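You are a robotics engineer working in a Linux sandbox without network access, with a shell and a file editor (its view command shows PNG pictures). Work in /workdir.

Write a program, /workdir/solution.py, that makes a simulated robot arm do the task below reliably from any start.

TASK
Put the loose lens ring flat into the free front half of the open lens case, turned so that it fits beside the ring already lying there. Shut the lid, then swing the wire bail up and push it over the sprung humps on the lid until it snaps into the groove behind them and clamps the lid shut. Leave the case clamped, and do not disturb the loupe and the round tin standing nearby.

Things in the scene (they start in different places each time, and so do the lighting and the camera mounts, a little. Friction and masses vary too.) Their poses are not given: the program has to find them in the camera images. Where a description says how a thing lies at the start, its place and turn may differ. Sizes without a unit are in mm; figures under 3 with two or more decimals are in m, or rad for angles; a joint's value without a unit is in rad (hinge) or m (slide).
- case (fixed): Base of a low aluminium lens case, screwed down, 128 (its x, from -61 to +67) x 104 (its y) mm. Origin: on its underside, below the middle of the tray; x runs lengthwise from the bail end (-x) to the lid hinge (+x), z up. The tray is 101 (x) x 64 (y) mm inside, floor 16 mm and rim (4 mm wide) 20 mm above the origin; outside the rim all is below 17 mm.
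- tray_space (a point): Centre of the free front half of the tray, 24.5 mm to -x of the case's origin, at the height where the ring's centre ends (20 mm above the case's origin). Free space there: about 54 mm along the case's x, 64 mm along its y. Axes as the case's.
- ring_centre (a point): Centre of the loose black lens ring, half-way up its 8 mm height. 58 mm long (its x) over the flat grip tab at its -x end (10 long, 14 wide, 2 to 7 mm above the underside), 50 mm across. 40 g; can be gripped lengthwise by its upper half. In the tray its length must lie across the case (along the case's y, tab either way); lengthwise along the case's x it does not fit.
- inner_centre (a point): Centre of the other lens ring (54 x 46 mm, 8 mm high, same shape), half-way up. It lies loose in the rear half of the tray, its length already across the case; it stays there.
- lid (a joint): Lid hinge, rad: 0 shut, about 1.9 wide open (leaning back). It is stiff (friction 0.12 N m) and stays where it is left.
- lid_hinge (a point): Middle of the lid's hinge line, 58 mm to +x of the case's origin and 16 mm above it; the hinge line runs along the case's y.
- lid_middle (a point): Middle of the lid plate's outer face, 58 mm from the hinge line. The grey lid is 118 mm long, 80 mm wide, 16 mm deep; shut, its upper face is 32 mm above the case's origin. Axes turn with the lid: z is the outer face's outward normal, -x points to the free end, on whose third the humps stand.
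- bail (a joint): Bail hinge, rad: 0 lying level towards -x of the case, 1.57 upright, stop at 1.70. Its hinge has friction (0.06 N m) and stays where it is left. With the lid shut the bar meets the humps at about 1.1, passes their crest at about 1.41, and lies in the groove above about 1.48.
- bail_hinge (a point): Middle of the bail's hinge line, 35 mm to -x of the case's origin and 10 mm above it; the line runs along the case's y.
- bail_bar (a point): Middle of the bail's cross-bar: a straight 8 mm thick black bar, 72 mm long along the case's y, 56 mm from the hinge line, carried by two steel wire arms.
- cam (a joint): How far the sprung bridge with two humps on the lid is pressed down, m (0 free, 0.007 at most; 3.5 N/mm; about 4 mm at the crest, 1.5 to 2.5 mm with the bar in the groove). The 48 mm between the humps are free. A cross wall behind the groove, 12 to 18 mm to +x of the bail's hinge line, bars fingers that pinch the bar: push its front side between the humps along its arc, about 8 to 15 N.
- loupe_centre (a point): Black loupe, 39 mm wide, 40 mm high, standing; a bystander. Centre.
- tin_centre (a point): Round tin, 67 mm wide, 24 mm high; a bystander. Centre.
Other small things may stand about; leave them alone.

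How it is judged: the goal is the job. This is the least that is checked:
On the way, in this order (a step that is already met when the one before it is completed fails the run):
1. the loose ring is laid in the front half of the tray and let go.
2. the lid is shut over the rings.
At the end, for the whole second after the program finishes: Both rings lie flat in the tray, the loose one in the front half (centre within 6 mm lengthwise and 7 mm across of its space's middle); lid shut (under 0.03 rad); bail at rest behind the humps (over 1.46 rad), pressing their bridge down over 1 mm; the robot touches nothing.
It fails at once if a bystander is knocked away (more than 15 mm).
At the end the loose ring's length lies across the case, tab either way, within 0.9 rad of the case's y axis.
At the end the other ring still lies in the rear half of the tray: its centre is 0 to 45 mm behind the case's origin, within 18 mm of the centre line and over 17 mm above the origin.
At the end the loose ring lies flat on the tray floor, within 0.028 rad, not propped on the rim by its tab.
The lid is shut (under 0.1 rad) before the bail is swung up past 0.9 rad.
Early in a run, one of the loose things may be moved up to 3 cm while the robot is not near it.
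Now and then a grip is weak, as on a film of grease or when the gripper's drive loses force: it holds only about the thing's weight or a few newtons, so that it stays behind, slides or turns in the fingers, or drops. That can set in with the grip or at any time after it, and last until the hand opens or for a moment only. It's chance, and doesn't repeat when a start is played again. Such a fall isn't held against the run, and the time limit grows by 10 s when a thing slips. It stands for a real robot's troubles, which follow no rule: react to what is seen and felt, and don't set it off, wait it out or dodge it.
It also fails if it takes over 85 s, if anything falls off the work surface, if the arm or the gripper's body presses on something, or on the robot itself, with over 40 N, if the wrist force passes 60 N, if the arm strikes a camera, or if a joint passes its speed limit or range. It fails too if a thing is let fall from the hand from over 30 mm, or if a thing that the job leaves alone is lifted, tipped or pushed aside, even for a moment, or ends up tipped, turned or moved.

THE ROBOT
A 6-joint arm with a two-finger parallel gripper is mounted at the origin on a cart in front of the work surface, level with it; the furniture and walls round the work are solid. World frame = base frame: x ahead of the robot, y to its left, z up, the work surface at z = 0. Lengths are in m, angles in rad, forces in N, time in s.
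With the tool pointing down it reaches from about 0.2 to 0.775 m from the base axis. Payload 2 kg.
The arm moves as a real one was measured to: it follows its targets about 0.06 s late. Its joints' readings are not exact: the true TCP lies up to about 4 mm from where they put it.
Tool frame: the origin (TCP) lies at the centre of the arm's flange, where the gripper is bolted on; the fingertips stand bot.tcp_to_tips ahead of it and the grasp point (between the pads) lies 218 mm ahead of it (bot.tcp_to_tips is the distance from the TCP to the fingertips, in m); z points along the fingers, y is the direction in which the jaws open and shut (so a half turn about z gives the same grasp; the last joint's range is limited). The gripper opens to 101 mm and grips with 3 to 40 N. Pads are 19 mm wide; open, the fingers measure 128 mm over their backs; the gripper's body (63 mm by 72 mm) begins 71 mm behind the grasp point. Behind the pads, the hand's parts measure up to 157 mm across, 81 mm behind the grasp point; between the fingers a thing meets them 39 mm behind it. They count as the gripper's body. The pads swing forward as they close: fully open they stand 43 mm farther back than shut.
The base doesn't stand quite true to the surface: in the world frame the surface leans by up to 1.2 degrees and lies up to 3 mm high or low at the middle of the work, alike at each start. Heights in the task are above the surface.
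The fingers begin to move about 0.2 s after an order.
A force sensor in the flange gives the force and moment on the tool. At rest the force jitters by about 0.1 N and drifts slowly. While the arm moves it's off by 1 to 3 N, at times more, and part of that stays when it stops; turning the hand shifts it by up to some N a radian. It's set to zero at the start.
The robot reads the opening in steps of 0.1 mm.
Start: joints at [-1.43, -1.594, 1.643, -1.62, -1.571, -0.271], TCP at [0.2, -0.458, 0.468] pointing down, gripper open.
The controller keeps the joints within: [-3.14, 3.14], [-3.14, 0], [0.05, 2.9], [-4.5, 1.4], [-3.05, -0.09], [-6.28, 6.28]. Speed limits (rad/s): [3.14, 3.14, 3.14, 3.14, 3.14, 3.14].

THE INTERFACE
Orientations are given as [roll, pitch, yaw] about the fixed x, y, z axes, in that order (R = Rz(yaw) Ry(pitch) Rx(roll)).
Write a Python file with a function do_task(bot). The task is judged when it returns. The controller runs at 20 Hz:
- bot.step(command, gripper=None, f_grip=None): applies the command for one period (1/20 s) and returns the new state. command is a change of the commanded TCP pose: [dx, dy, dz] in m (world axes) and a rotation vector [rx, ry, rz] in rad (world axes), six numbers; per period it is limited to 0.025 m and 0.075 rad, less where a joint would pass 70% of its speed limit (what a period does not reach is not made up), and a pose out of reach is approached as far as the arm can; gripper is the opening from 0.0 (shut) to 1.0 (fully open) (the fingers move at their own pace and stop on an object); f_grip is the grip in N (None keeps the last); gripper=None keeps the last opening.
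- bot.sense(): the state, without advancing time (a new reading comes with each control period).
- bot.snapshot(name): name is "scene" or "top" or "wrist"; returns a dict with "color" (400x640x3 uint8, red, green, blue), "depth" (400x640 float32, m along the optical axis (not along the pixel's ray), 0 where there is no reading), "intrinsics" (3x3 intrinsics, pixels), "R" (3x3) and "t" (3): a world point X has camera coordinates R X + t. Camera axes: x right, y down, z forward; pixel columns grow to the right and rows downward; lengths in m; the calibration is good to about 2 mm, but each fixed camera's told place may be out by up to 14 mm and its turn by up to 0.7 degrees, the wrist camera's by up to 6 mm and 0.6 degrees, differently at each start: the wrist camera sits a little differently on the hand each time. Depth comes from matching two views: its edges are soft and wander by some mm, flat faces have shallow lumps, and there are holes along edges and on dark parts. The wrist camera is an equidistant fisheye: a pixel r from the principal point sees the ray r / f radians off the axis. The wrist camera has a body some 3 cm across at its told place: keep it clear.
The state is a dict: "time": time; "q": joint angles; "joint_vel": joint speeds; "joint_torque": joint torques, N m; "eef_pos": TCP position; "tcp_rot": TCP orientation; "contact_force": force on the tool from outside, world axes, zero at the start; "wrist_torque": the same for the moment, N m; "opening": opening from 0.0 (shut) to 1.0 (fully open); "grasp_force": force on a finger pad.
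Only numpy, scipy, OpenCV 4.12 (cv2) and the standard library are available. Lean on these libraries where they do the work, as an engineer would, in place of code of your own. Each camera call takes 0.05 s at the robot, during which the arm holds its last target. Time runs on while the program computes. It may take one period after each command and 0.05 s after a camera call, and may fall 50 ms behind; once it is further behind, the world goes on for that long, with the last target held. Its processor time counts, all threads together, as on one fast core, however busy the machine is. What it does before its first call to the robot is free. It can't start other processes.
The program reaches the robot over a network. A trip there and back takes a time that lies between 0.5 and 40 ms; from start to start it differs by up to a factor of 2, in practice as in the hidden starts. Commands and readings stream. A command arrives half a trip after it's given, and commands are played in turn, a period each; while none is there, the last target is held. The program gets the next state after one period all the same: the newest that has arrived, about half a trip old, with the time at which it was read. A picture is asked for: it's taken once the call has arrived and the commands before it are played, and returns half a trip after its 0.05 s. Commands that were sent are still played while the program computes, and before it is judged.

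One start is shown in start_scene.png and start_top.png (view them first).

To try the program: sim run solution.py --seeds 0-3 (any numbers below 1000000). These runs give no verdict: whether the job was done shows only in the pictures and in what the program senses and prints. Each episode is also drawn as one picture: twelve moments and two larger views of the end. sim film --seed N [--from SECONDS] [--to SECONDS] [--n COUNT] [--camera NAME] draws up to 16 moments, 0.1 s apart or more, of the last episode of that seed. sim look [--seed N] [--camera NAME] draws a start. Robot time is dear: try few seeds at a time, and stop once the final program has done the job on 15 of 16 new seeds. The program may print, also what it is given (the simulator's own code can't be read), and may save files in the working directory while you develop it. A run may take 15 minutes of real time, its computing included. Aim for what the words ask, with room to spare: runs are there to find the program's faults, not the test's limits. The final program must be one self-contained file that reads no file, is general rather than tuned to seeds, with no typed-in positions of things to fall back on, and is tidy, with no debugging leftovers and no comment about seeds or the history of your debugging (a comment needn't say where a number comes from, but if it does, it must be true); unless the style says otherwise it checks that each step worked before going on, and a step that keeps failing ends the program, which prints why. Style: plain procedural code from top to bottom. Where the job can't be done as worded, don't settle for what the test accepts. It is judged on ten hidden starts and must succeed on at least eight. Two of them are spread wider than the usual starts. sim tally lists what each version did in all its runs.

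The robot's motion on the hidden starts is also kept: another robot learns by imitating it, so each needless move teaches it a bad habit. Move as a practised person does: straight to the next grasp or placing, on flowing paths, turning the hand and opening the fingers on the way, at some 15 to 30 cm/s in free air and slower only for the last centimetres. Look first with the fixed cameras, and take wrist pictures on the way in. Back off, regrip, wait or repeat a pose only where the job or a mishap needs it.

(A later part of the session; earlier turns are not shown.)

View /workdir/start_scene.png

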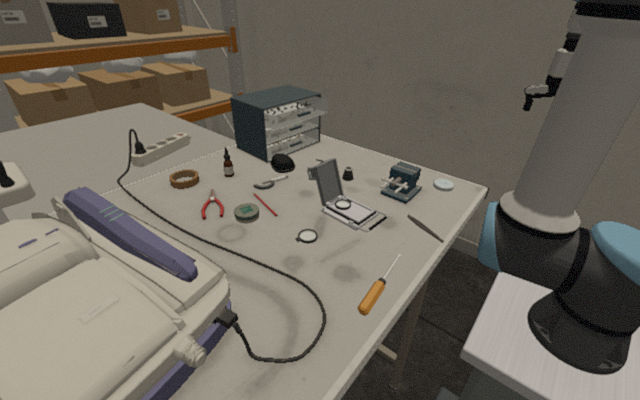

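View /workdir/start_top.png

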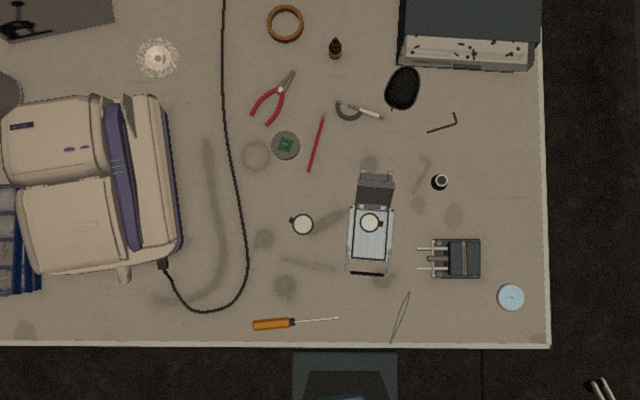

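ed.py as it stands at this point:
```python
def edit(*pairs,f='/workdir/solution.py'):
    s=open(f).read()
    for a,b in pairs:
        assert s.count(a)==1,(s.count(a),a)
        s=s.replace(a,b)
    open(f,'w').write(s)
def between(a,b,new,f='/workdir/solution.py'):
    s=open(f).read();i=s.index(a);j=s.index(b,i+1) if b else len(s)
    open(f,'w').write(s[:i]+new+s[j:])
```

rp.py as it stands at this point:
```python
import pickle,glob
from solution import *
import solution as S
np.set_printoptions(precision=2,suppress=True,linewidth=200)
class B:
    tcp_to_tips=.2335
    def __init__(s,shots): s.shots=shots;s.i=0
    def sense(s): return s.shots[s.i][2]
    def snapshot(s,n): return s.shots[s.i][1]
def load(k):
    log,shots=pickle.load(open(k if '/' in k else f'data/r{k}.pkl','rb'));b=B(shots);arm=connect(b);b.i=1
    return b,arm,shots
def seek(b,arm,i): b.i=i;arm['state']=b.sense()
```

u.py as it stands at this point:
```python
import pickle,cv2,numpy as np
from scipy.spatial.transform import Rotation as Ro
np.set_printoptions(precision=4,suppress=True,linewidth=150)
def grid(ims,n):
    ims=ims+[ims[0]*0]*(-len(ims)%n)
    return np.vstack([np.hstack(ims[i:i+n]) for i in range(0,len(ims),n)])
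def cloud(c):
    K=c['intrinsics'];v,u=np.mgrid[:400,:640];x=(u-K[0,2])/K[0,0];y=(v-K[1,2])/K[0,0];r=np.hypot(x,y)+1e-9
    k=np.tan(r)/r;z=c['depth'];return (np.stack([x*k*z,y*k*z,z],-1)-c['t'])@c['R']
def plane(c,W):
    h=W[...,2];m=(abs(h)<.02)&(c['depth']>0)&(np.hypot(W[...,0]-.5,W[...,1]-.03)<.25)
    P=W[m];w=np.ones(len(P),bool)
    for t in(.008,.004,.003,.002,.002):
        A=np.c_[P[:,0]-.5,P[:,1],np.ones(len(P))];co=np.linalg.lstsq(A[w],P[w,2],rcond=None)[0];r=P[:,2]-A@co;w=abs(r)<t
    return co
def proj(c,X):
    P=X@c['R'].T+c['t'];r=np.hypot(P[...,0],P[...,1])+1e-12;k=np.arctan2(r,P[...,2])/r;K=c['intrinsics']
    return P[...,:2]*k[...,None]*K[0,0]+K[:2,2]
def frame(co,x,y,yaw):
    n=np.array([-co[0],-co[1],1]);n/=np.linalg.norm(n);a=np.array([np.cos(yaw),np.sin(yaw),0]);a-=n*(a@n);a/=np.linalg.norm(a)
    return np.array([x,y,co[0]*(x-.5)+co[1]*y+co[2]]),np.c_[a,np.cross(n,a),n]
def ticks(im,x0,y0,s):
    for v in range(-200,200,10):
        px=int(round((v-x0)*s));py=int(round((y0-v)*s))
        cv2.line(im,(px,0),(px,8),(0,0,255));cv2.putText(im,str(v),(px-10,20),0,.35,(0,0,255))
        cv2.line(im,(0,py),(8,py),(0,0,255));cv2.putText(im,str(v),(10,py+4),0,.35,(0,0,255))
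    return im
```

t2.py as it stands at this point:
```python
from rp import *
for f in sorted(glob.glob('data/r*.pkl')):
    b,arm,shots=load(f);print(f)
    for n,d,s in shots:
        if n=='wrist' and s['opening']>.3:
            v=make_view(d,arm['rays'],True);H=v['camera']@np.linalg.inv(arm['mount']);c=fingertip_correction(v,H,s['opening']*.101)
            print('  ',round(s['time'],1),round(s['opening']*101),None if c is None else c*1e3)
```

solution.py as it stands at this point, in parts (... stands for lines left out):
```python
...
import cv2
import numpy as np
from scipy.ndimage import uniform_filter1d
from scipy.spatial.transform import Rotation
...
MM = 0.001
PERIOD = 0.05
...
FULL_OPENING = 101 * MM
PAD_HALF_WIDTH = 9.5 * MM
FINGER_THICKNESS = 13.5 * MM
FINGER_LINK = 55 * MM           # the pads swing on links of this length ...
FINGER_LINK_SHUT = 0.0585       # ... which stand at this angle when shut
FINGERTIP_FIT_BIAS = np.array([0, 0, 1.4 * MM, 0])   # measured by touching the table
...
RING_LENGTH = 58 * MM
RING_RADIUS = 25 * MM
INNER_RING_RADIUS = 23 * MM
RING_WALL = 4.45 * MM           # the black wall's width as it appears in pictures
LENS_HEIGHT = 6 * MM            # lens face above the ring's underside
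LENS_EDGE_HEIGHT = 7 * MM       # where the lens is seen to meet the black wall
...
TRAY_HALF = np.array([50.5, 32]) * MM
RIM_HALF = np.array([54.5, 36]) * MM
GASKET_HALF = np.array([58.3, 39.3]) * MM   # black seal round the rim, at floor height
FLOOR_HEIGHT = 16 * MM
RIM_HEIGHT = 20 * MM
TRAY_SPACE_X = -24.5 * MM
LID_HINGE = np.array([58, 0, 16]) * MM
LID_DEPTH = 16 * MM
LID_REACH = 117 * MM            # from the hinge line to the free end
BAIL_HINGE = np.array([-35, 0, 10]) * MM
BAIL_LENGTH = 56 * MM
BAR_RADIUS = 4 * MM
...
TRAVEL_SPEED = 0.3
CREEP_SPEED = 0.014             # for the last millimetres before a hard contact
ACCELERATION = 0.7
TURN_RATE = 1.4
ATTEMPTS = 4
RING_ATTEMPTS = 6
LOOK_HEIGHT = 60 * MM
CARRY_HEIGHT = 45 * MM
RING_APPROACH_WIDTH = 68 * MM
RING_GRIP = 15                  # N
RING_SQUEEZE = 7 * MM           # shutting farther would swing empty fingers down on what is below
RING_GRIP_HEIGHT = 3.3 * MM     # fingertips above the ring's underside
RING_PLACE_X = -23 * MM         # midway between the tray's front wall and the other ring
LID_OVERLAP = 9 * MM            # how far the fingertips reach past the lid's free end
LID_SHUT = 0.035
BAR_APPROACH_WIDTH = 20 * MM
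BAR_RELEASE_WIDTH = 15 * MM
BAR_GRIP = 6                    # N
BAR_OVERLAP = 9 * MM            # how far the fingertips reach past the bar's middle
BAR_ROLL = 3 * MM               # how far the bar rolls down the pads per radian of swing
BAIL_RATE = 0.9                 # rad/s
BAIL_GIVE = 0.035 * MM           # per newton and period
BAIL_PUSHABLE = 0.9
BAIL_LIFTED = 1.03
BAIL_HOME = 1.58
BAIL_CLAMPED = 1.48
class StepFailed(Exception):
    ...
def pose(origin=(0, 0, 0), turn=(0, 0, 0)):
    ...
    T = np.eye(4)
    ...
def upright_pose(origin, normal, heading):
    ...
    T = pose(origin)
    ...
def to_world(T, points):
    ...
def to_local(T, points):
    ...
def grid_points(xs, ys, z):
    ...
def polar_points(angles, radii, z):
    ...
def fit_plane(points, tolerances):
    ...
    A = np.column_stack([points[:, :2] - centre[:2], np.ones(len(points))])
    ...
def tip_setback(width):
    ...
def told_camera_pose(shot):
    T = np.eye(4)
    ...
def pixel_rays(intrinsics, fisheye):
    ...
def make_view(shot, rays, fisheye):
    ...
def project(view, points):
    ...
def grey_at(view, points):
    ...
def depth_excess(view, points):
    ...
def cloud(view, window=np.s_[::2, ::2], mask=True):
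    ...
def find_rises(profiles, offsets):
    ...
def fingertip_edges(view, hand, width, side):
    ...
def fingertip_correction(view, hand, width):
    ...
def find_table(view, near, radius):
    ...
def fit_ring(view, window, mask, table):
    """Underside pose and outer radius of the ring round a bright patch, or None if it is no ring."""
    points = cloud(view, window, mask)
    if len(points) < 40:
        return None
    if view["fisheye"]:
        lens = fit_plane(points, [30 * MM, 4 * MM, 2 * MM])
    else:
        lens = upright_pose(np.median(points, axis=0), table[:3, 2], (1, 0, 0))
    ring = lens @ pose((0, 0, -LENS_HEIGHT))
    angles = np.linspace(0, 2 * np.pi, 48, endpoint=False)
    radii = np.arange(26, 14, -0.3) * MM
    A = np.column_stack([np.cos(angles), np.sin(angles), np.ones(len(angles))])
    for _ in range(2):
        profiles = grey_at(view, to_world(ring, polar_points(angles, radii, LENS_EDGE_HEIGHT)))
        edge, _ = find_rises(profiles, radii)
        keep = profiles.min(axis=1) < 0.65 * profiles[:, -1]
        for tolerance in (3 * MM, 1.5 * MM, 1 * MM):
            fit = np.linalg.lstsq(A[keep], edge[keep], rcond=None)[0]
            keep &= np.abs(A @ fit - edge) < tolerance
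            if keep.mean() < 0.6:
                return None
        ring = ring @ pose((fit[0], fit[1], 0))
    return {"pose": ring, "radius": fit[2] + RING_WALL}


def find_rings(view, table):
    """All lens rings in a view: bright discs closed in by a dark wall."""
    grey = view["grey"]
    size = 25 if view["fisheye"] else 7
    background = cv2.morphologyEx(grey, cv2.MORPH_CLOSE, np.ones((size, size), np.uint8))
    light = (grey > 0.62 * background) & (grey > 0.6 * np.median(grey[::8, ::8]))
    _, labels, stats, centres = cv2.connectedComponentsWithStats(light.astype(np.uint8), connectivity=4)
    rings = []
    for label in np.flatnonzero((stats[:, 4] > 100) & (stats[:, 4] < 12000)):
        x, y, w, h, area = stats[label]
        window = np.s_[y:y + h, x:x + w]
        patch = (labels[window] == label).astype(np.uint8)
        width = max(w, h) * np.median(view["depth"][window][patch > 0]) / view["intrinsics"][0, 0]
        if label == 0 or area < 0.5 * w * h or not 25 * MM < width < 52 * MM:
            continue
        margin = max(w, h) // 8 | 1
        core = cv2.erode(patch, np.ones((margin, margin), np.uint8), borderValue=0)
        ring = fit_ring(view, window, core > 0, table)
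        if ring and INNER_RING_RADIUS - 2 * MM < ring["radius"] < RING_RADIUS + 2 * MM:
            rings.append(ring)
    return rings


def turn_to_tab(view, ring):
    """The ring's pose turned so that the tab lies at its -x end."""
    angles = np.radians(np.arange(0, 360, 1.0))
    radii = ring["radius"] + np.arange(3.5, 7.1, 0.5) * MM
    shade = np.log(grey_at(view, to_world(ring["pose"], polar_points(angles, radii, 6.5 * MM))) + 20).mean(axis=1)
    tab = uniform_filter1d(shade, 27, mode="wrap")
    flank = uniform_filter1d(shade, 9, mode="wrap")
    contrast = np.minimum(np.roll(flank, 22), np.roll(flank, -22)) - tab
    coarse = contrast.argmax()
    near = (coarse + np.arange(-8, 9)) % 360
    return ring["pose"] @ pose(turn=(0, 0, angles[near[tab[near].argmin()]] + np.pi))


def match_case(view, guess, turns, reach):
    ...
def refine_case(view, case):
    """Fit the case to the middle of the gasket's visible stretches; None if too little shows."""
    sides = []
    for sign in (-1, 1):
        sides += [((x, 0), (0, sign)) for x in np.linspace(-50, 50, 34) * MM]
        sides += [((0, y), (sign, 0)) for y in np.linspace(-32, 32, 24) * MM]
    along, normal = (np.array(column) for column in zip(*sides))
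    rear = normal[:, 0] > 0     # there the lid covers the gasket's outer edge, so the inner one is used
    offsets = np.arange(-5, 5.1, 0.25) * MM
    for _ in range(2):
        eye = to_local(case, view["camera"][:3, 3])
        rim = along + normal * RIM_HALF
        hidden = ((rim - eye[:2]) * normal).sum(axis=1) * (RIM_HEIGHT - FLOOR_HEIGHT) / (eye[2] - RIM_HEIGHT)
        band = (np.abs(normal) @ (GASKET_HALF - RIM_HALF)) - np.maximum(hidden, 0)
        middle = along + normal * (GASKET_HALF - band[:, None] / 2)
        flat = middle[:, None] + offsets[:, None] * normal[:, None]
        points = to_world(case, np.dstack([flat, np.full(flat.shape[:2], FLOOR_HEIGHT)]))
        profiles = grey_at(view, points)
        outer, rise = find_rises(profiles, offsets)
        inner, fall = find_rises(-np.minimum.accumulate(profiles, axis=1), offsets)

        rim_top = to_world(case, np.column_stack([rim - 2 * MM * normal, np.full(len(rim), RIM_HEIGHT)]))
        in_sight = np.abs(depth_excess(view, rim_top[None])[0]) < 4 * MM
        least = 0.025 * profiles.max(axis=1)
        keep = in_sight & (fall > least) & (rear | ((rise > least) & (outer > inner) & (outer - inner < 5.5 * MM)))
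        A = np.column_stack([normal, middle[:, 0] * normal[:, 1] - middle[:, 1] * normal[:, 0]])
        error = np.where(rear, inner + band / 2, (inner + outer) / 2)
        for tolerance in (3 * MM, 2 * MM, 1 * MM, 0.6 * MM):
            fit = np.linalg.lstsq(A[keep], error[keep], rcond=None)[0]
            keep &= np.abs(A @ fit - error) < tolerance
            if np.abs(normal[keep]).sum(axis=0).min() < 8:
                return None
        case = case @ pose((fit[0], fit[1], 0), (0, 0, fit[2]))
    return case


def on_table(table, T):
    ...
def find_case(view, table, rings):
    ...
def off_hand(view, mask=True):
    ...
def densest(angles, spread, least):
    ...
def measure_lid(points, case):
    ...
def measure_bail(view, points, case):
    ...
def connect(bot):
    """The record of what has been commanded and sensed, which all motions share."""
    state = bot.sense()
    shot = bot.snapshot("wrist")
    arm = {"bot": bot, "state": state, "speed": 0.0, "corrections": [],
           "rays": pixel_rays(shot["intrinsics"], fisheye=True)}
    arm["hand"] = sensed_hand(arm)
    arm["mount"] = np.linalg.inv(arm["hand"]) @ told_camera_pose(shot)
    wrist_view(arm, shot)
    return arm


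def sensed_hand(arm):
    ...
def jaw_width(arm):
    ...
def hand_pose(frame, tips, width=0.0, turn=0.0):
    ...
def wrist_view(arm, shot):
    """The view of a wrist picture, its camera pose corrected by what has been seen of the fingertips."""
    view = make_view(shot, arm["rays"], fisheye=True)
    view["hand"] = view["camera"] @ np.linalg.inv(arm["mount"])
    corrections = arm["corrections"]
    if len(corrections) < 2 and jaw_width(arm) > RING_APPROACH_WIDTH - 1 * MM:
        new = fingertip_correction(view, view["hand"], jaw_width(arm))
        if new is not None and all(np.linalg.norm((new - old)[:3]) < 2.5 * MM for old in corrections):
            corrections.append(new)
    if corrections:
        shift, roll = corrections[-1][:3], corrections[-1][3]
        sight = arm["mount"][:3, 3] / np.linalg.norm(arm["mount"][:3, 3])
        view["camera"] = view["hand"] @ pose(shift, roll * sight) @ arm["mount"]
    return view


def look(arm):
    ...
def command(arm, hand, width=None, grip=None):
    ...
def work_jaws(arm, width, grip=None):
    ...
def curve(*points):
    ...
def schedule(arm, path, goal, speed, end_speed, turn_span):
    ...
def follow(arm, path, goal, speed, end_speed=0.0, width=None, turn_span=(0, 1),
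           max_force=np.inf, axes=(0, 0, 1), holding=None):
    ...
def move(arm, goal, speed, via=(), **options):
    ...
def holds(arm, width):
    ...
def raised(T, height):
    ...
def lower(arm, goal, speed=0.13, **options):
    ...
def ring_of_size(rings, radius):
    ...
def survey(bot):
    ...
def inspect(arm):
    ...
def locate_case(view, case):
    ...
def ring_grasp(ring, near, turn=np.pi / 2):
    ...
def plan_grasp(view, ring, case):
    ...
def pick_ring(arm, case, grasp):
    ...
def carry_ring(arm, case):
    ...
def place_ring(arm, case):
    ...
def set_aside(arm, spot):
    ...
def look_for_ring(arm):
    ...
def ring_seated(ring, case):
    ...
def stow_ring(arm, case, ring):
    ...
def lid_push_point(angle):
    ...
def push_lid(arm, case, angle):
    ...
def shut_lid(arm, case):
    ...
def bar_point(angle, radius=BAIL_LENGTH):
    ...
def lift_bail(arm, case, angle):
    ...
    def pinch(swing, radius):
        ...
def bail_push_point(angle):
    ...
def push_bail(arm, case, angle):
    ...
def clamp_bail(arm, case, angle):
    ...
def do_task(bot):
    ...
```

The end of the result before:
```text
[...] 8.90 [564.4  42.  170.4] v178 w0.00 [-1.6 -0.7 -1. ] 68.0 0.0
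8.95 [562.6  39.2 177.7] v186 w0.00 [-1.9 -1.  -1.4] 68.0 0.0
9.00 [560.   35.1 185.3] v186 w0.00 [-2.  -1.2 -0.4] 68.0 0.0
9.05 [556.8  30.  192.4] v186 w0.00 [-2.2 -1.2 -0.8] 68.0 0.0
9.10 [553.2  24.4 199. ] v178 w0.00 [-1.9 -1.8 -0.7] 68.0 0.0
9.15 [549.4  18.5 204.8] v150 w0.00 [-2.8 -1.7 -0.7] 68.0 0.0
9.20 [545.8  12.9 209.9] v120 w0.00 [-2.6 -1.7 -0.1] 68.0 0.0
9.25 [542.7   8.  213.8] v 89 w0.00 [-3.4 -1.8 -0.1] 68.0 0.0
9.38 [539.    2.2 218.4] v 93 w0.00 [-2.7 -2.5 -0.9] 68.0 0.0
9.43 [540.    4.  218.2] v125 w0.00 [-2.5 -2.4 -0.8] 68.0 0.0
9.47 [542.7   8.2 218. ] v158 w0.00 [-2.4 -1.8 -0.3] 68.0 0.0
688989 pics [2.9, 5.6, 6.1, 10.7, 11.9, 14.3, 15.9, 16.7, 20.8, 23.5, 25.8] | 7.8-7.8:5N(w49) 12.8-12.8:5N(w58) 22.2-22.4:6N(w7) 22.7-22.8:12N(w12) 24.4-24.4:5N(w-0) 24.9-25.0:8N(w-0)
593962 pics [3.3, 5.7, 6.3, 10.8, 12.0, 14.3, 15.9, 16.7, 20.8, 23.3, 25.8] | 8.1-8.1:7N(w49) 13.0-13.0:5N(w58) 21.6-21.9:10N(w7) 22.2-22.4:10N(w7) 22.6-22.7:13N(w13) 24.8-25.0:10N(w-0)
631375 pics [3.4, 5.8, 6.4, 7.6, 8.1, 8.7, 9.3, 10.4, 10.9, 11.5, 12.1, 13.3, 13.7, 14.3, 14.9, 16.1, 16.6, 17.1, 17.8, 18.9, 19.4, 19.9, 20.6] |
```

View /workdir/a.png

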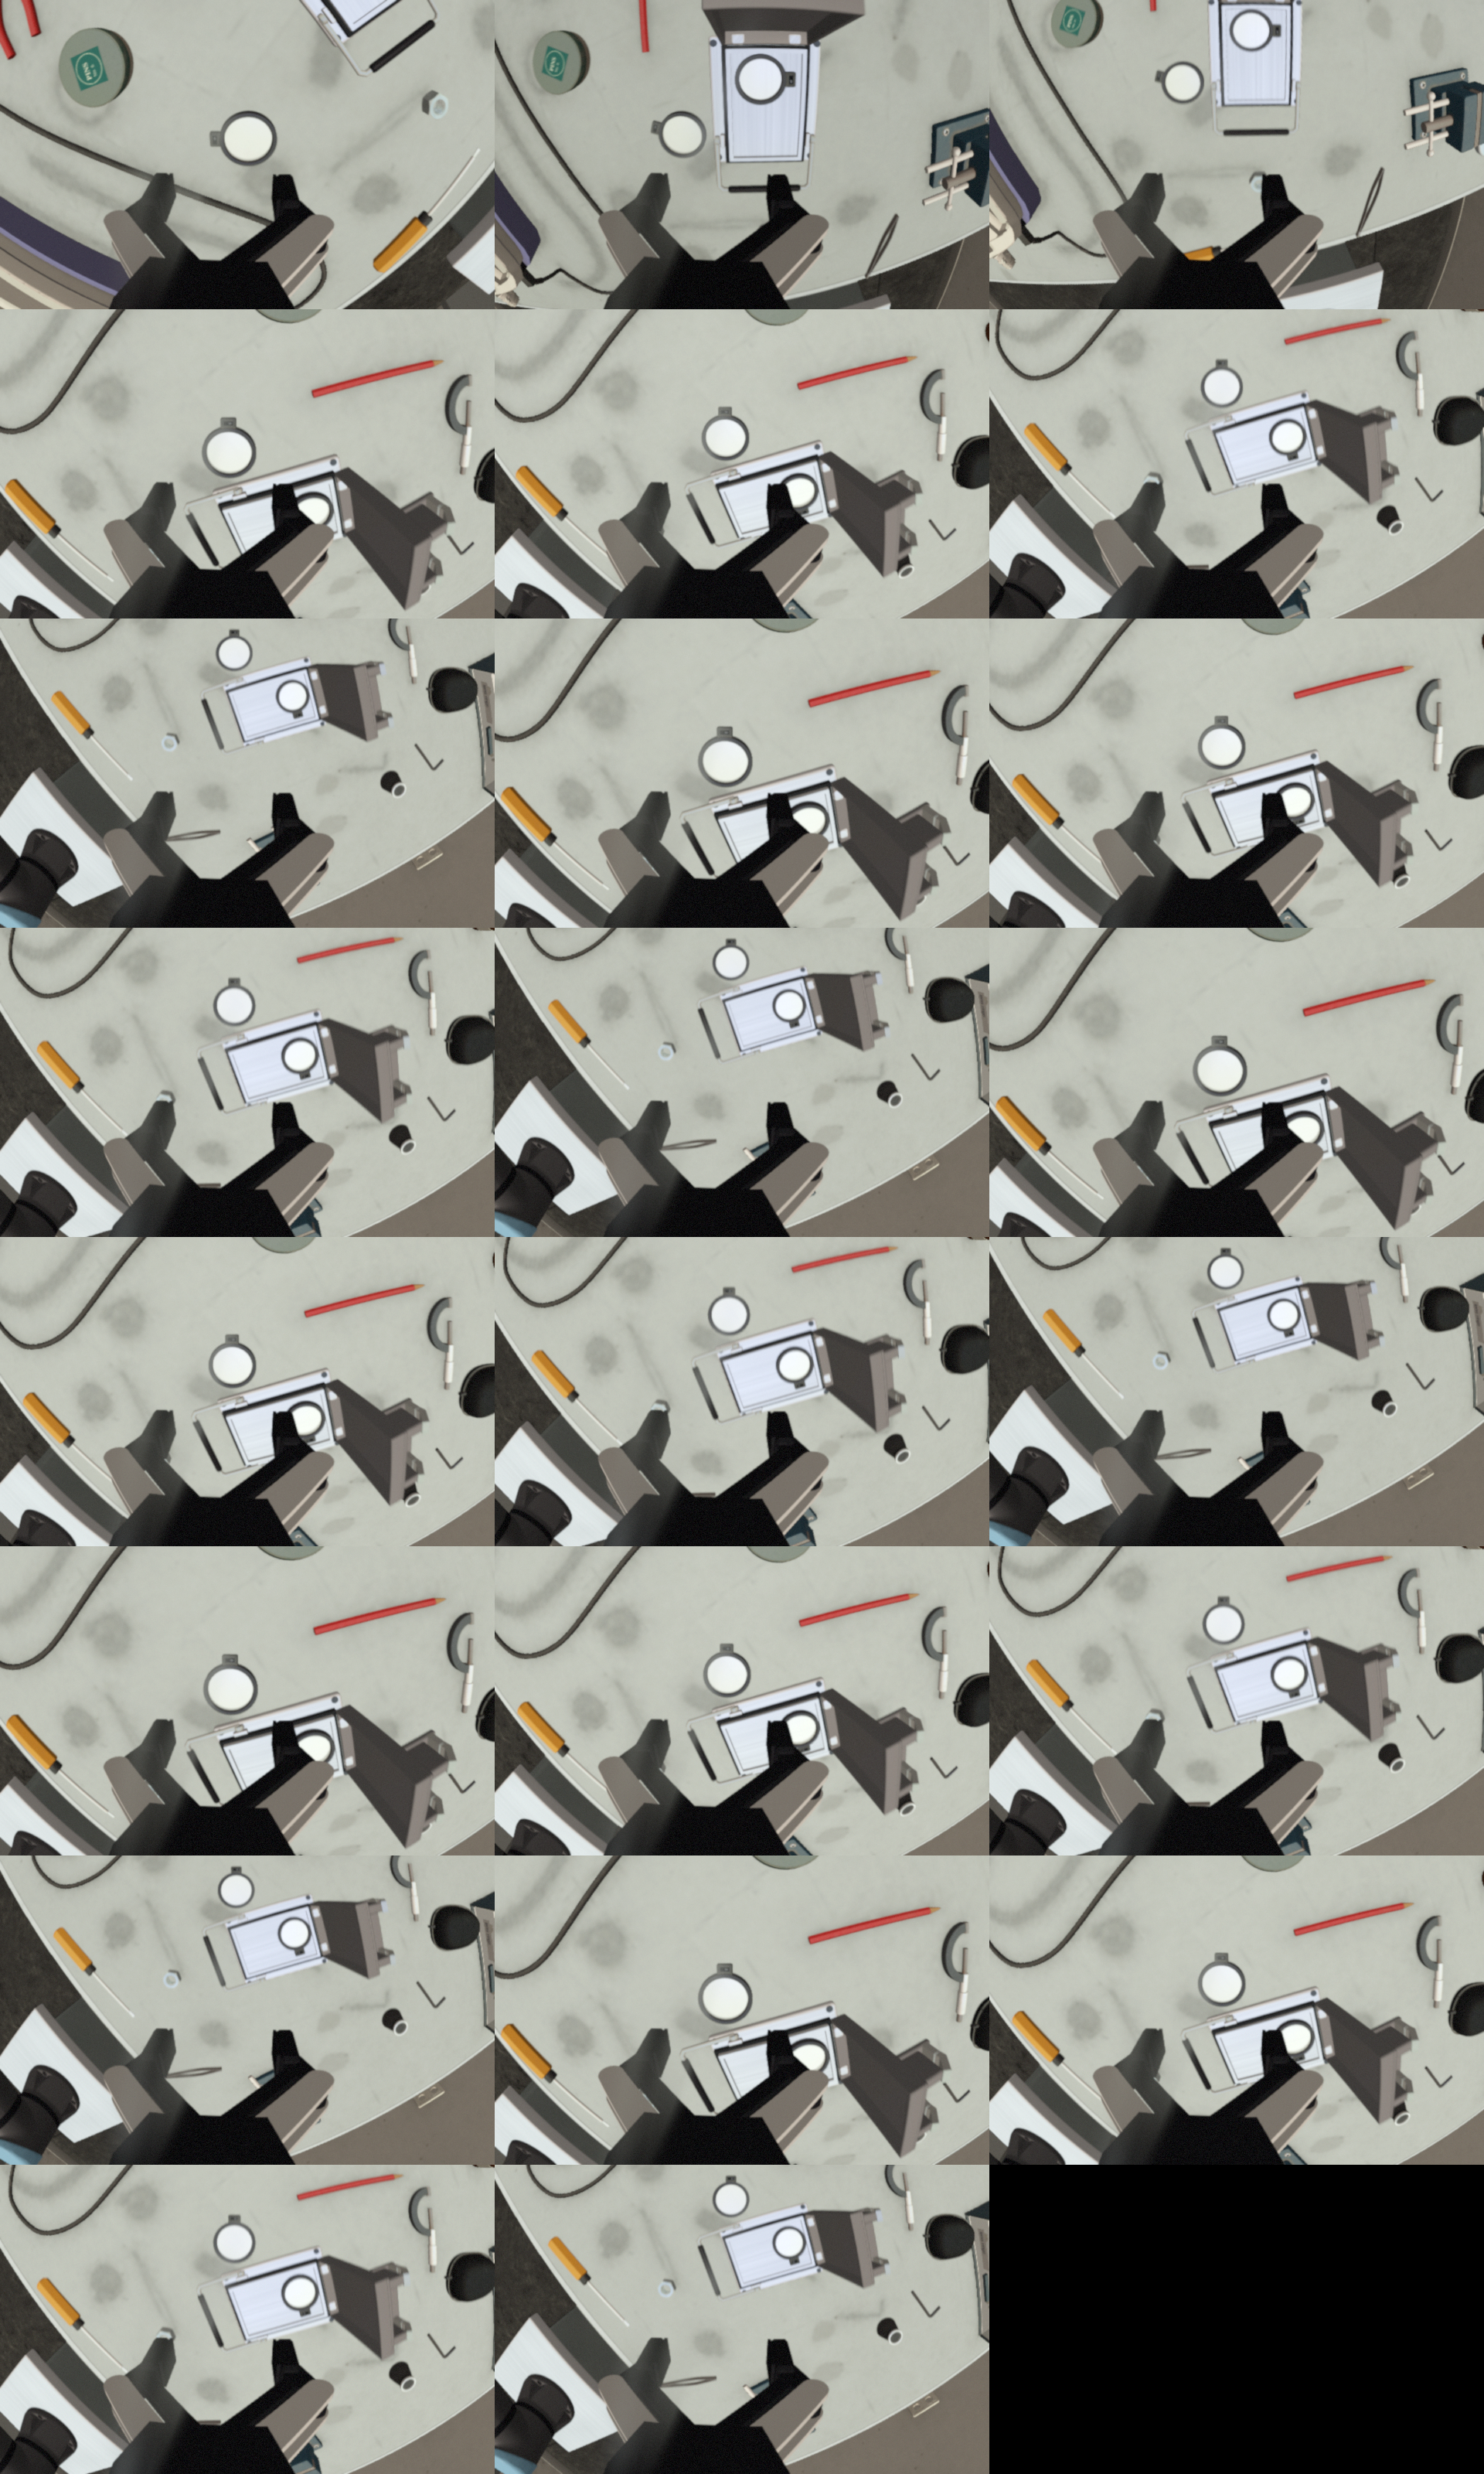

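```bash
cd /workdir; python3 - <<'E'
from ed import *
between("def find_rings","def turn_to_tab",'''def find_rings(view, table):
    """All lens rings in a view: bright discs closed in by a dark wall, which a smudged camera may pale."""
    grey = cv2.GaussianBlur(view["grey"], (3, 3), 0) if view["fisheye"] else view["grey"]
    size = 25 if view["fisheye"] else 7
    background = cv2.morphologyEx(grey, cv2.MORPH_CLOSE, np.ones((size, size), np.uint8))
    lit = grey > 0.6 * np.median(grey[::8, ::8])
    rings = []
    for level in (0.62, 0.76, 0.88):
        light = lit & (grey > level * background)
        _, labels, stats, _ = cv2.connectedComponentsWithStats(light.astype(np.uint8), connectivity=4)
        for label in 1 + np.flatnonzero((stats[1:, 4] > 100) & (stats[1:, 4] < 12000)):
            x, y, w, h, area = stats[label]
            window = np.s_[y:y + h, x:x + w]
            patch = (labels[window] == label).astype(np.uint8)
            width = max(w, h) * np.median(view["depth"][window][patch > 0]) / view["intrinsics"][0, 0]
            known = any(x < u < x + w and y < v < y + h for u, v in (ring["pixel"] for ring in rings))
            if known or area < 0.5 * w * h or not 25 * MM < width < 52 * MM:
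                continue
            margin = max(w, h) // 8 | 1
            core = cv2.erode(patch, np.ones((margin, margin), np.uint8), borderValue=0)
            ring = fit_ring(view, window, core > 0, table)
            if ring and INNER_RING_RADIUS - 1 * MM < ring["radius"] < RING_RADIUS + 1 * MM:
                rings.append({**ring, "pixel": (x + w / 2, y + h / 2)})
    return rings


''')
edit(("profiles.min(axis=1) < 0.65 * profiles[:, -1]","profiles.min(axis=1) < 0.88 * profiles[:, -1]"),
("least = 0.025 * profiles","least = 0.012 * profiles"))
E
cat > t6.py <<'E'
from rp import *
from u import grid
import time
b,arm,shots=load('631375');case,ring=survey(b)
for i in range(2,10):
    seek(b,arm,i);t=time.process_time();v,r=inspect(arm);print(i,np.array([x['radius'] for x in v['rings']])*1e3,None if r is None else (r[:3,3]*1e3,r[:2,0]),round(time.process_time()-t,3))
print(np.array(arm['corrections'])*1e3)
d=shots[5][1];cv2.imwrite('b.png',np.hstack([cv2.resize(d['color'][100:,60:400,::-1],None,fx=2.5,fy=2.5),cv2.resize(cv2.applyColorMap(np.clip((d['depth'][100:,60:400]-.1)*1100,0,255).astype('u1'),cv2.COLORMAP_TURBO),None,fx=2.5,fy=2.5)]))
g=cv2.cvtColor(d['color'],cv2.COLOR_RGB2GRAY);print(g[185,250:345:3]);print(g[365,200:420:8])
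# synthetic haze
rng=np.random.default_rng(0);V,U=np.mgrid[:400,:640]
def haze(d,c,a):
    w=(a*np.exp(-((U-c[0])**2+(V-c[1])**2)/2/70**2))[...,None];im=d['color'].astype('f4')
    return {**d,'color':np.clip(im*(1-w)+w*(.3*cv2.GaussianBlur(im,(0,0),4)+.7*np.percentile(im,70))+rng.normal(0,1.5,im.shape)*w,0,255).astype('u1')}
for k in '618687 253090 457091 605629 409883 338221 737064'.split():
    b,arm,shots=load(k);case,ring=survey(b);orig=list(shots);ref=None
    for a,c in [(0,(0,0))]+[(.65,(rng.uniform(200,420),rng.uniform(60,280))) for _ in range(5)]:
        b.shots=[(n,haze(d,c,a) if n=='wrist' else d,s) for n,d,s in orig[:5]];b.i=0;arm=connect(b);o=[]
        for i in(2,3,4):
            seek(b,arm,i);v,r=inspect(arm);o+=[r]
            if i>2:o+=[locate_case(v,case)[1]]
        ref=ref or o
        if a:print(k,np.array(c).round(),len(arm['corrections']),[None if x is None else (round(float(np.linalg.norm(x[:3,3]-y[:3,3])*1e3),1),round(float(np.linalg.norm(x[:3,0]-y[:3,0])),2)) for x,y in zip(o,ref)])
E
OMP_NUM_THREADS=1 OPENBLAS_NUM_THREADS=1 python3 t6.py
```

View /workdir/b.png

```text
2 [24.911] (array([568.2629, 167.9808,  -0.4611]), array([-0.829 , -0.5591])) 0.078
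3 [23.2341 25.1246] (array([593.5449,  85.6426,   0.8089]), array([-0.5592, -0.8289])) 0.065
4 [23.4641 25.4025] (array([593.2446,  86.2056,   1.2904]), array([-0.5446, -0.8386])) 0.051
5 [24.9165] (array([593.771 ,  86.8572,   0.5201]), array([-0.5446, -0.8386])) 0.065
6 [25.1216] (array([593.3159,  86.442 ,   0.6189]), array([-0.5446, -0.8386])) 0.068
7 [23.434  25.3791] (array([592.7271,  86.1926,   1.0617]), array([-0.5446, -0.8386])) 0.065
8 [25.4792 23.511 ] (array([592.4578,  86.4819,   1.7385]), array([-0.5446, -0.8386])) 0.076
9 [24.9233] (array([593.7578,  86.8313,   0.5684]), array([-0.5446, -0.8387])) 0.073
[[ 2.2928  2.5222 -1.6714  6.2971]
 [ 1.6091  2.456  -0.9578  7.8885]]
[146 147 146 145  98  92 161 180 181 181 182 183 185 185 184 185 186 186 186 185 186 186 187 187 187 141  65 114 151 153 151 151]
[ 32  30  26  10  15   2   0  13  12  15   6   9  14  18   6   7  13   6  12   8  19 141  88  87 150 150 152 151]
618687 [340. 119.] 2 [(0.0, 0.0), (0.0, 0.0), (0.0, 0.0), (0.0, 0.0), (0.0, 0.0)]
618687 [209.  64.] 2 [(0.0, 0.0), (0.0, 0.0), (0.0, 0.0), (0.0, 0.0), (0.0, 0.0)]
618687 [379. 261.] 1 [(0.0, 0.0), None, (0.0, 0.0), (0.0, 0.0), (0.0, 0.0)]
618687 [333. 220.] 2 [(0.1, 0.0), None, (0.1, 0.0), (0.0, 0.0), (0.1, 0.0)]
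618687 [320. 266.] 2 [(0.0, 0.0), None, (0.0, 0.0), (0.0, 0.0), (0.0, 0.0)]
253090 [238. 250.] 2 [(0.1, 0.0), (0.0, 0.0), (0.1, 0.0), (0.1, 1.26), (0.1, 0.0)]
253090 [404. 181.] 2 [(0.0, 0.0), (0.0, 0.0), (0.0, 0.0), (0.0, 0.0), (0.0, 0.0)]
253090 [255. 176.] 2 [(0.1, 0.0), (0.0, 0.02), (0.1, 0.0), (0.1, 0.0), (0.1, 0.0)]
253090 [250.  85.] 2 [(0.0, 0.0), (0.0, 0.0), (0.0, 0.0), (0.0, 0.0), (0.0, 0.0)]
253090 [378.  86.] 2 [(0.0, 0.0), (0.0, 0.0), (0.0, 0.0), (0.0, 0.0), (0.0, 0.0)]
457091 [278. 252.] 2 [(0.1, 0.0), None, (0.1, 0.0), (0.0, 0.0), (0.1, 0.0)]
457091 [290. 125.] 2 [(0.0, 0.0), (0.0, 0.0), (0.0, 0.0), (0.0, 0.0), (0.0, 0.0)]
457091 [405. 236.] 2 [(0.0, 0.0), (0.0, 2.0), (0.0, 0.0), (0.0, 1.41), (0.0, 0.0)]
457091 [265. 170.] 2 [(0.0, 0.0), (0.0, 0.0), (0.0, 0.0), (0.0, 0.0), (0.0, 0.0)]
457091 [345. 230.] 2 [(0.0, 0.0), (0.0, 2.0), (0.0, 0.0), (0.0, 1.41), (0.0, 0.0)]
605629 [251. 117.] 2 [(0.0, 0.0), (0.0, 0.0), (0.0, 0.0), (0.0, 0.0), (0.0, 0.0)]
605629 [274. 263.] 2 [(0.0, 0.0), None, (0.0, 0.0), (0.0, 0.0), (0.0, 0.0)]
605629 [302. 127.] 2 [(0.0, 0.0), (0.0, 0.0), (0.0, 0.0), (0.0, 0.0), (0.0, 0.0)]
605629 [345. 223.] 2 [(0.0, 0.0), None, (0.0, 0.0), (0.0, 1.46), (0.1, 0.0)]
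605629 [295.  99.] 2 [(0.0, 0.0), (0.0, 0.0), (0.0, 0.0), (0.0, 0.0), (0.0, 0.0)]
409883 [391.  88.] 2 [(0.0, 0.0), (0.0, 0.0), (0.0, 0.0), (0.0, 0.0), (0.0, 0.0)]
409883 [407. 169.] 2 [(0.0, 0.0), (0.0, 0.0), (0.0, 0.0), (0.0, 0.0), (0.0, 0.0)]
409883 [294. 119.] 2 [(0.0, 0.0), (0.0, 0.65), (0.0, 0.0), (0.1, 0.0), (0.0, 0.0)]
409883 [252.  94.] 2 [(0.0, 0.0), (0.0, 0.0), (0.0, 0.0), (0.0, 0.0), (0.0, 0.0)]
409883 [415. 201.] 2 [(0.0, 0.0), (0.0, 0.0), (0.0, 0.0), (0.0, 0.0), (0.0, 0.0)]
338221 [403. 168.] 2 [(0.0, 0.0), (0.0, 2.0), (0.0, 0.0), (0.0, 1.4), (0.0, 0.0)]
338221 [278. 216.] 2 [(0.1, 0.0), None, (0.1, 0.0), (0.1, 0.0), (0.1, 0.0)]
338221 [319. 240.] 2 [(0.1, 0.02), (0.1, 2.0), (0.1, 0.0), (0.1, 1.4), (0.1, 0.0)]
338221 [407. 111.] 2 [(0.0, 0.0), (0.0, 0.0), (0.0, 0.0), (0.0, 0.0), (0.0, 0.0)]
338221 [262.  95.] 2 [(0.0, 0.0), (0.0, 0.0), (0.0, 0.0), (0.0, 0.0), (0.0, 0.0)]
737064 [410. 241.] 2 [(0.1, 0.0), (0.1, 0.02), (0.0, 0.0), (0.2, 0.0), (0.2, 0.0)]
737064 [230. 190.] 2 [(0.0, 0.0), None, (0.0, 0.0), (0.0, 0.0), (0.0, 0.0)]
737064 [349. 245.] 2 [(0.0, 0.0), (0.1, 0.02), (0.0, 0.0), (0.0, 1.45), (0.0, 0.0)]
737064 [238. 180.] 2 [(0.0, 0.0), None, (0.0, 0.0), (0.0, 0.0), (0.0, 0.0)]
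737064 [268. 230.] 2 [(0.0, 0.0), None, (0.0, 0.0), (0.0, 0.0), (0.0, 0.0)]
```

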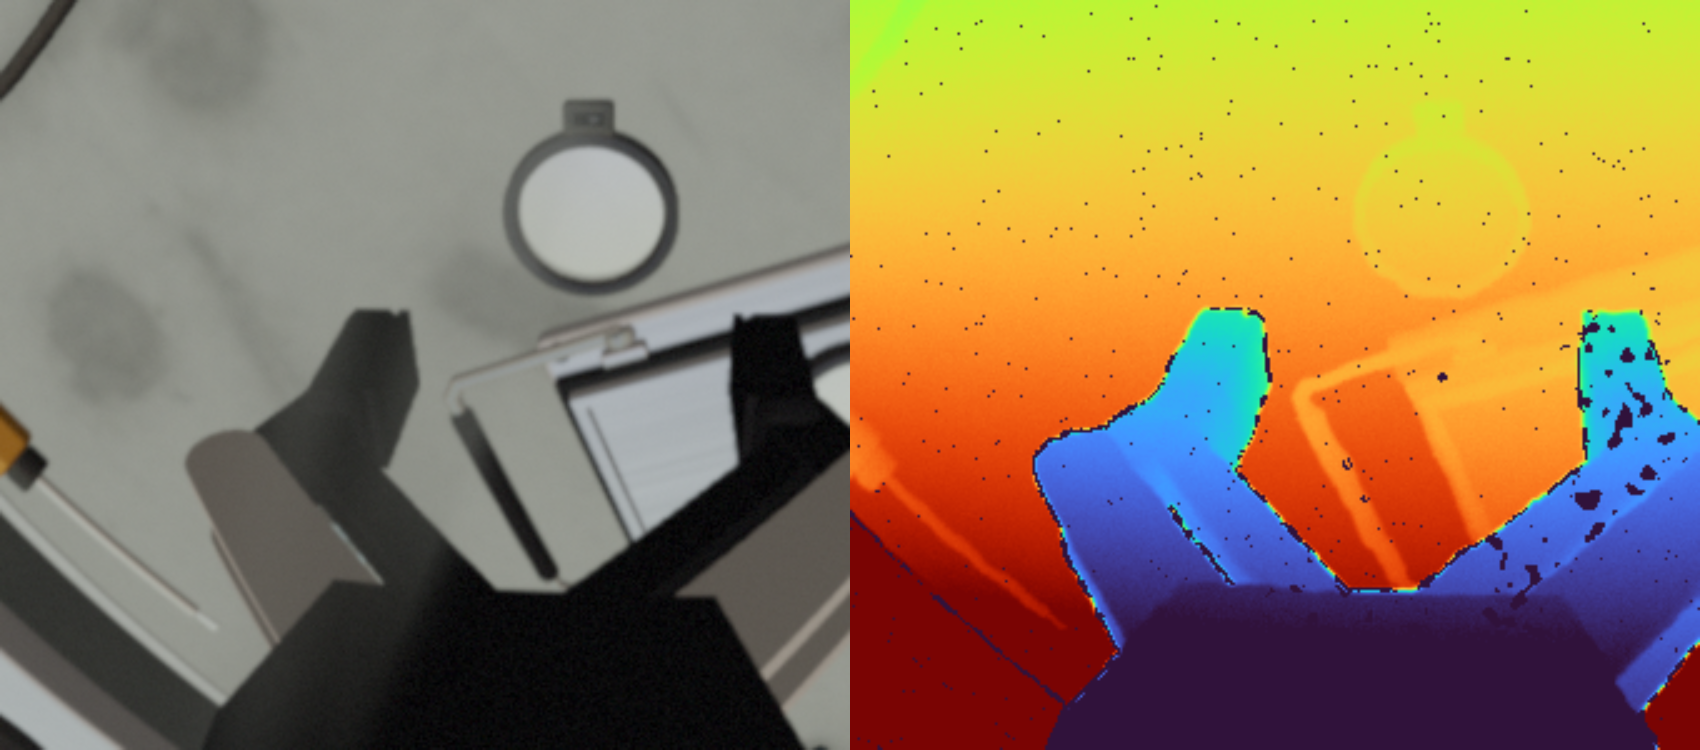

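```bash
cd /workdir; python3 - <<'E'
from ed import *
edit(("background = cv2.morphologyEx(grey, cv2.MORPH_CLOSE, np.ones((size, size), np.uint8))\n    lit = grey > 0.6 * np.median(grey[::8, ::8])\n","brightest = cv2.dilate(grey, np.ones((size, size), np.uint8))\n"),
("light = lit & (grey > level * background)","light = grey > level * brightest"),("(0.62, 0.76, 0.88)","(0.6, 0.73, 0.85)"),
('''    radii = ring["radius"] + np.arange(3.5, 7.1, 0.5) * MM
    shade = np.log(grey_at(view, to_world(ring["pose"], polar_points(angles, radii, 6.5 * MM))) + 20).mean(axis=1)
''','''    points = to_world(ring["pose"], polar_points(angles, ring["radius"] + np.linspace(1.5, 7, 12) * MM, 6.5 * MM))
    bare = np.log(grey_at(view, points) + 20)
    if view["fisheye"]:
        bare += 0.6 * np.minimum(np.abs(depth_excess(view, points)) / (4 * MM), 1)
    shade = np.maximum(bare[:, :6].mean(axis=1), bare[:, 6:].mean(axis=1))
'''),('''"""The ring's pose turned so that the tab lies at its -x end."""''','''"""The ring's pose turned so that the tab, a dark raised patch outside the wall, lies at its -x end."""'''))
E
OMP_NUM_THREADS=1 OPENBLAS_NUM_THREADS=1 python3 t6.py | awk 'NR<9 || /None|, [12]\.|, 0\.[1-9]/'
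cat > t7.py <<'E'
from rp import *
yaw=lambda T:float(np.arctan2(T[1,0],T[0,0]))
rng=np.random.default_rng(0);V,U=np.mgrid[:400,:640]
def haze(d,c,a):
    w=(a*np.exp(-((U-c[0])**2+(V-c[1])**2)/2/70**2))[...,None];im=d['color'].astype('f4')
    return {**d,'color':np.clip(im*(1-w)+w*(.3*cv2.GaussianBlur(im,(0,0),4)+.7*np.percentile(im,70))+rng.normal(0,1.5,im.shape)*w,0,255).astype('u1')}
for f in sorted(glob.glob('data/r*.pkl')):
    b,arm,shots=load(f);case,ring=survey(b);seek(b,arm,2);v,r=inspect(arm)
    o=[]
    for c in ((300,210),(370,210)):
        bb=B([('top',haze(shots[1][1],c,.55),None)])
        try: c2,r2=survey(bb);o.append((np.linalg.norm(c2[:3,3]-case[:3,3])*1e3,yaw(c2)-yaw(case),yaw(r2)-yaw(ring)))
        except StepFailed:o.append((99,99,99))
    print(f,case[:2,3]*1e3,round(yaw(case),2),to_local(case,ring[:3,3])[:2]*1e3,(r[:3,3]-ring[:3,3])*1e3,round(yaw(r)-yaw(ring),2),np.array(o).ravel())
b,arm,shots=load(f);d=shots[1][1];v=make_view(d,pixel_rays(d['intrinsics'],False),False);P=cloud(v)
for n,m in dict(cab=(P[:,0]>.8)&(P[:,1]<-.05)&(P[:,2]>.09),vise=(P[:,0]>.38)&(P[:,0]<.55)&(P[:,1]<-.15)&(P[:,1]>-.35)&(P[:,2]>.045)).items(): print(n,np.percentile(P[m],[1,99],axis=0))
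E
sed -i 's/precision=2/precision=3/' rp.py; python3 t7.py
```

```text
2 [24.911] (array([568.2577, 167.9872,  -0.4612]), array([-0.809 , -0.5877])) 0.079
3 [23.2352 25.119 ] (array([593.5418,  85.6441,   0.8088]), array([-0.5592, -0.8289])) 0.079
4 [23.4651 25.3862] (array([593.2367,  86.2233,   1.2902]), array([-0.5592, -0.829 ])) 0.089
5 [24.9151] (array([593.7664,  86.8549,   0.5202]), array([-0.5446, -0.8386])) 0.078
6 [25.1183] (array([593.3106,  86.4365,   0.619 ]), array([-0.5446, -0.8386])) 0.092
7 [25.3785 23.4373] (array([592.7281,  86.2079,   1.0616]), array([-0.5446, -0.8386])) 0.098
8 [25.48 23.51] (array([592.4656,  86.48  ,   1.7385]), array([-0.5591, -0.829 ])) 0.102
9 [24.9239] (array([593.7535,  86.8326,   0.5684]), array([-0.5446, -0.8387])) 0.075
data/r177752.pkl [540.382  44.305] -0.08 [ 10.694 109.49 ] [5.655 3.793 0.665] 0.02 [ 0.045  0.     0.     0.082 -0.001  0.   ]
data/r253090.pkl [579.092   6.253] -0.15 [ -6.914 135.515] [2.612 0.451 2.134] 0.0 [ 0.063  0.     0.     0.012 -0.     0.   ]
data/r338221.pkl [523.017 -35.214] -0.2 [  7.506 135.031] [-10.908  -2.796   4.668] 0.02 [ 0.056  0.001  0.     0.047 -0.     0.   ]
data/r409883.pkl [529.127 -24.298] -0.28 [-10.786 205.011] [20.498  0.313  3.824] 0.02 [ 0.011 -0.     0.     0.024  0.     0.   ]
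data/r425315.pkl [ 548.523 -107.291] -0.1 [-160.069  218.505] [ 5.899 -6.801  2.443] 0.0 [1.397 0.02  0.    1.444 0.02  0.   ]
data/r457091.pkl [516.982  -4.235] 0.16 [-12.186 119.38 ] [17.314  9.906 -6.42 ] -0.0 [ 0.05   0.     0.     0.045 -0.     0.   ]
data/r460914.pkl [ 567.262 -113.776] 0.06 [ 69.661 200.602] [24.018  1.745 -0.886] 0.02 [ 0.031 -0.     0.     0.103  0.001  0.   ]
data/r462460.pkl [629.392 -41.393] -0.21 [-67.337 113.023] [ 4.194 -6.951  3.47 ] -0.0 [ 0.072 -0.001  0.     0.057  0.     0.   ]
data/r578969.pkl [590.967 -64.249] -0.14 [-113.874  198.587] [ 2.027 -1.154  3.337] 0.0 [0.056 0.    0.    0.086 0.001 0.   ]
data/r593962.pkl [602.559 -31.271] -0.27 [-18.166 146.017] [ 1.997 -7.252 -0.326] -0.0 [0.081 0.001 0.    0.058 0.001 0.   ]
data/r604450.pkl [531.067 -26.387] -0.3 [-61.66  173.551] [-4.556 -1.665 -5.13 ] 0.02 [0.048 0.    0.    0.044 0.    0.   ]
data/r605629.pkl [622.301 -21.632] 0.17 [-25.49  189.738] [ 9.105  1.911 -1.448] 0.0 [0.061 0.    0.    0.025 0.    0.   ]
data/r618687.pkl [540.322 -76.83 ] 0.27 [ 60.186 158.973] [ 35.609 -28.996   9.509] -0.0 [ 1.492 -0.     0.     1.48  -0.     0.   ]
data/r631375.pkl [609.785  12.85 ] -0.26 [-79.229 157.049] [ -5.826 -17.096   7.475] 0.02 [ 0.053  0.     0.     0.057 -0.     0.   ]
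data/r642721.pkl [539.383 -87.624] -0.25 [-20.296 247.223] [ 28.798 -16.786  12.199] 0.02 [ 0.127  0.001  0.     0.08  -0.001  0.   ]
data/r667158.pkl [590.237 -66.099] -0.24 [  1.248 219.637] [  7.004   5.11  -12.95 ] 0.03 [ 0.029 -0.     0.     0.084 -0.001  0.   ]
data/r684394.pkl [605.491 -49.004] -0.09 [-70.748 109.986] [ 17.16  -10.132   6.071] 0.02 [ 0.064 -0.     0.     0.037 -0.     0.   ]
data/r688989.pkl [617.648 -81.927] 0.22 [-104.977  189.809] [ 26.982 -18.815  -1.822] -0.0 [ 0.025 -0.     0.     0.082 -0.001  0.   ]
data/r705696.pkl [570.18  -27.415] -0.26 [-87.847 168.618] [ 1.019 18.795  9.157] 0.02 [0.082 0.    0.    1.398 0.021 0.   ]
data/r737064.pkl [639.778  -6.199] -0.14 [-125.993   99.59 ] [-20.178 -39.369  -4.601] -0.0 [ 0.046 -0.     0.     0.039  0.    -0.017]
cab [[ 0.899 -0.378  0.109]
 [ 0.998 -0.104  0.212]]
vise [[ 0.457 -0.284  0.046]
 [ 0.534 -0.158  0.1  ]]
```

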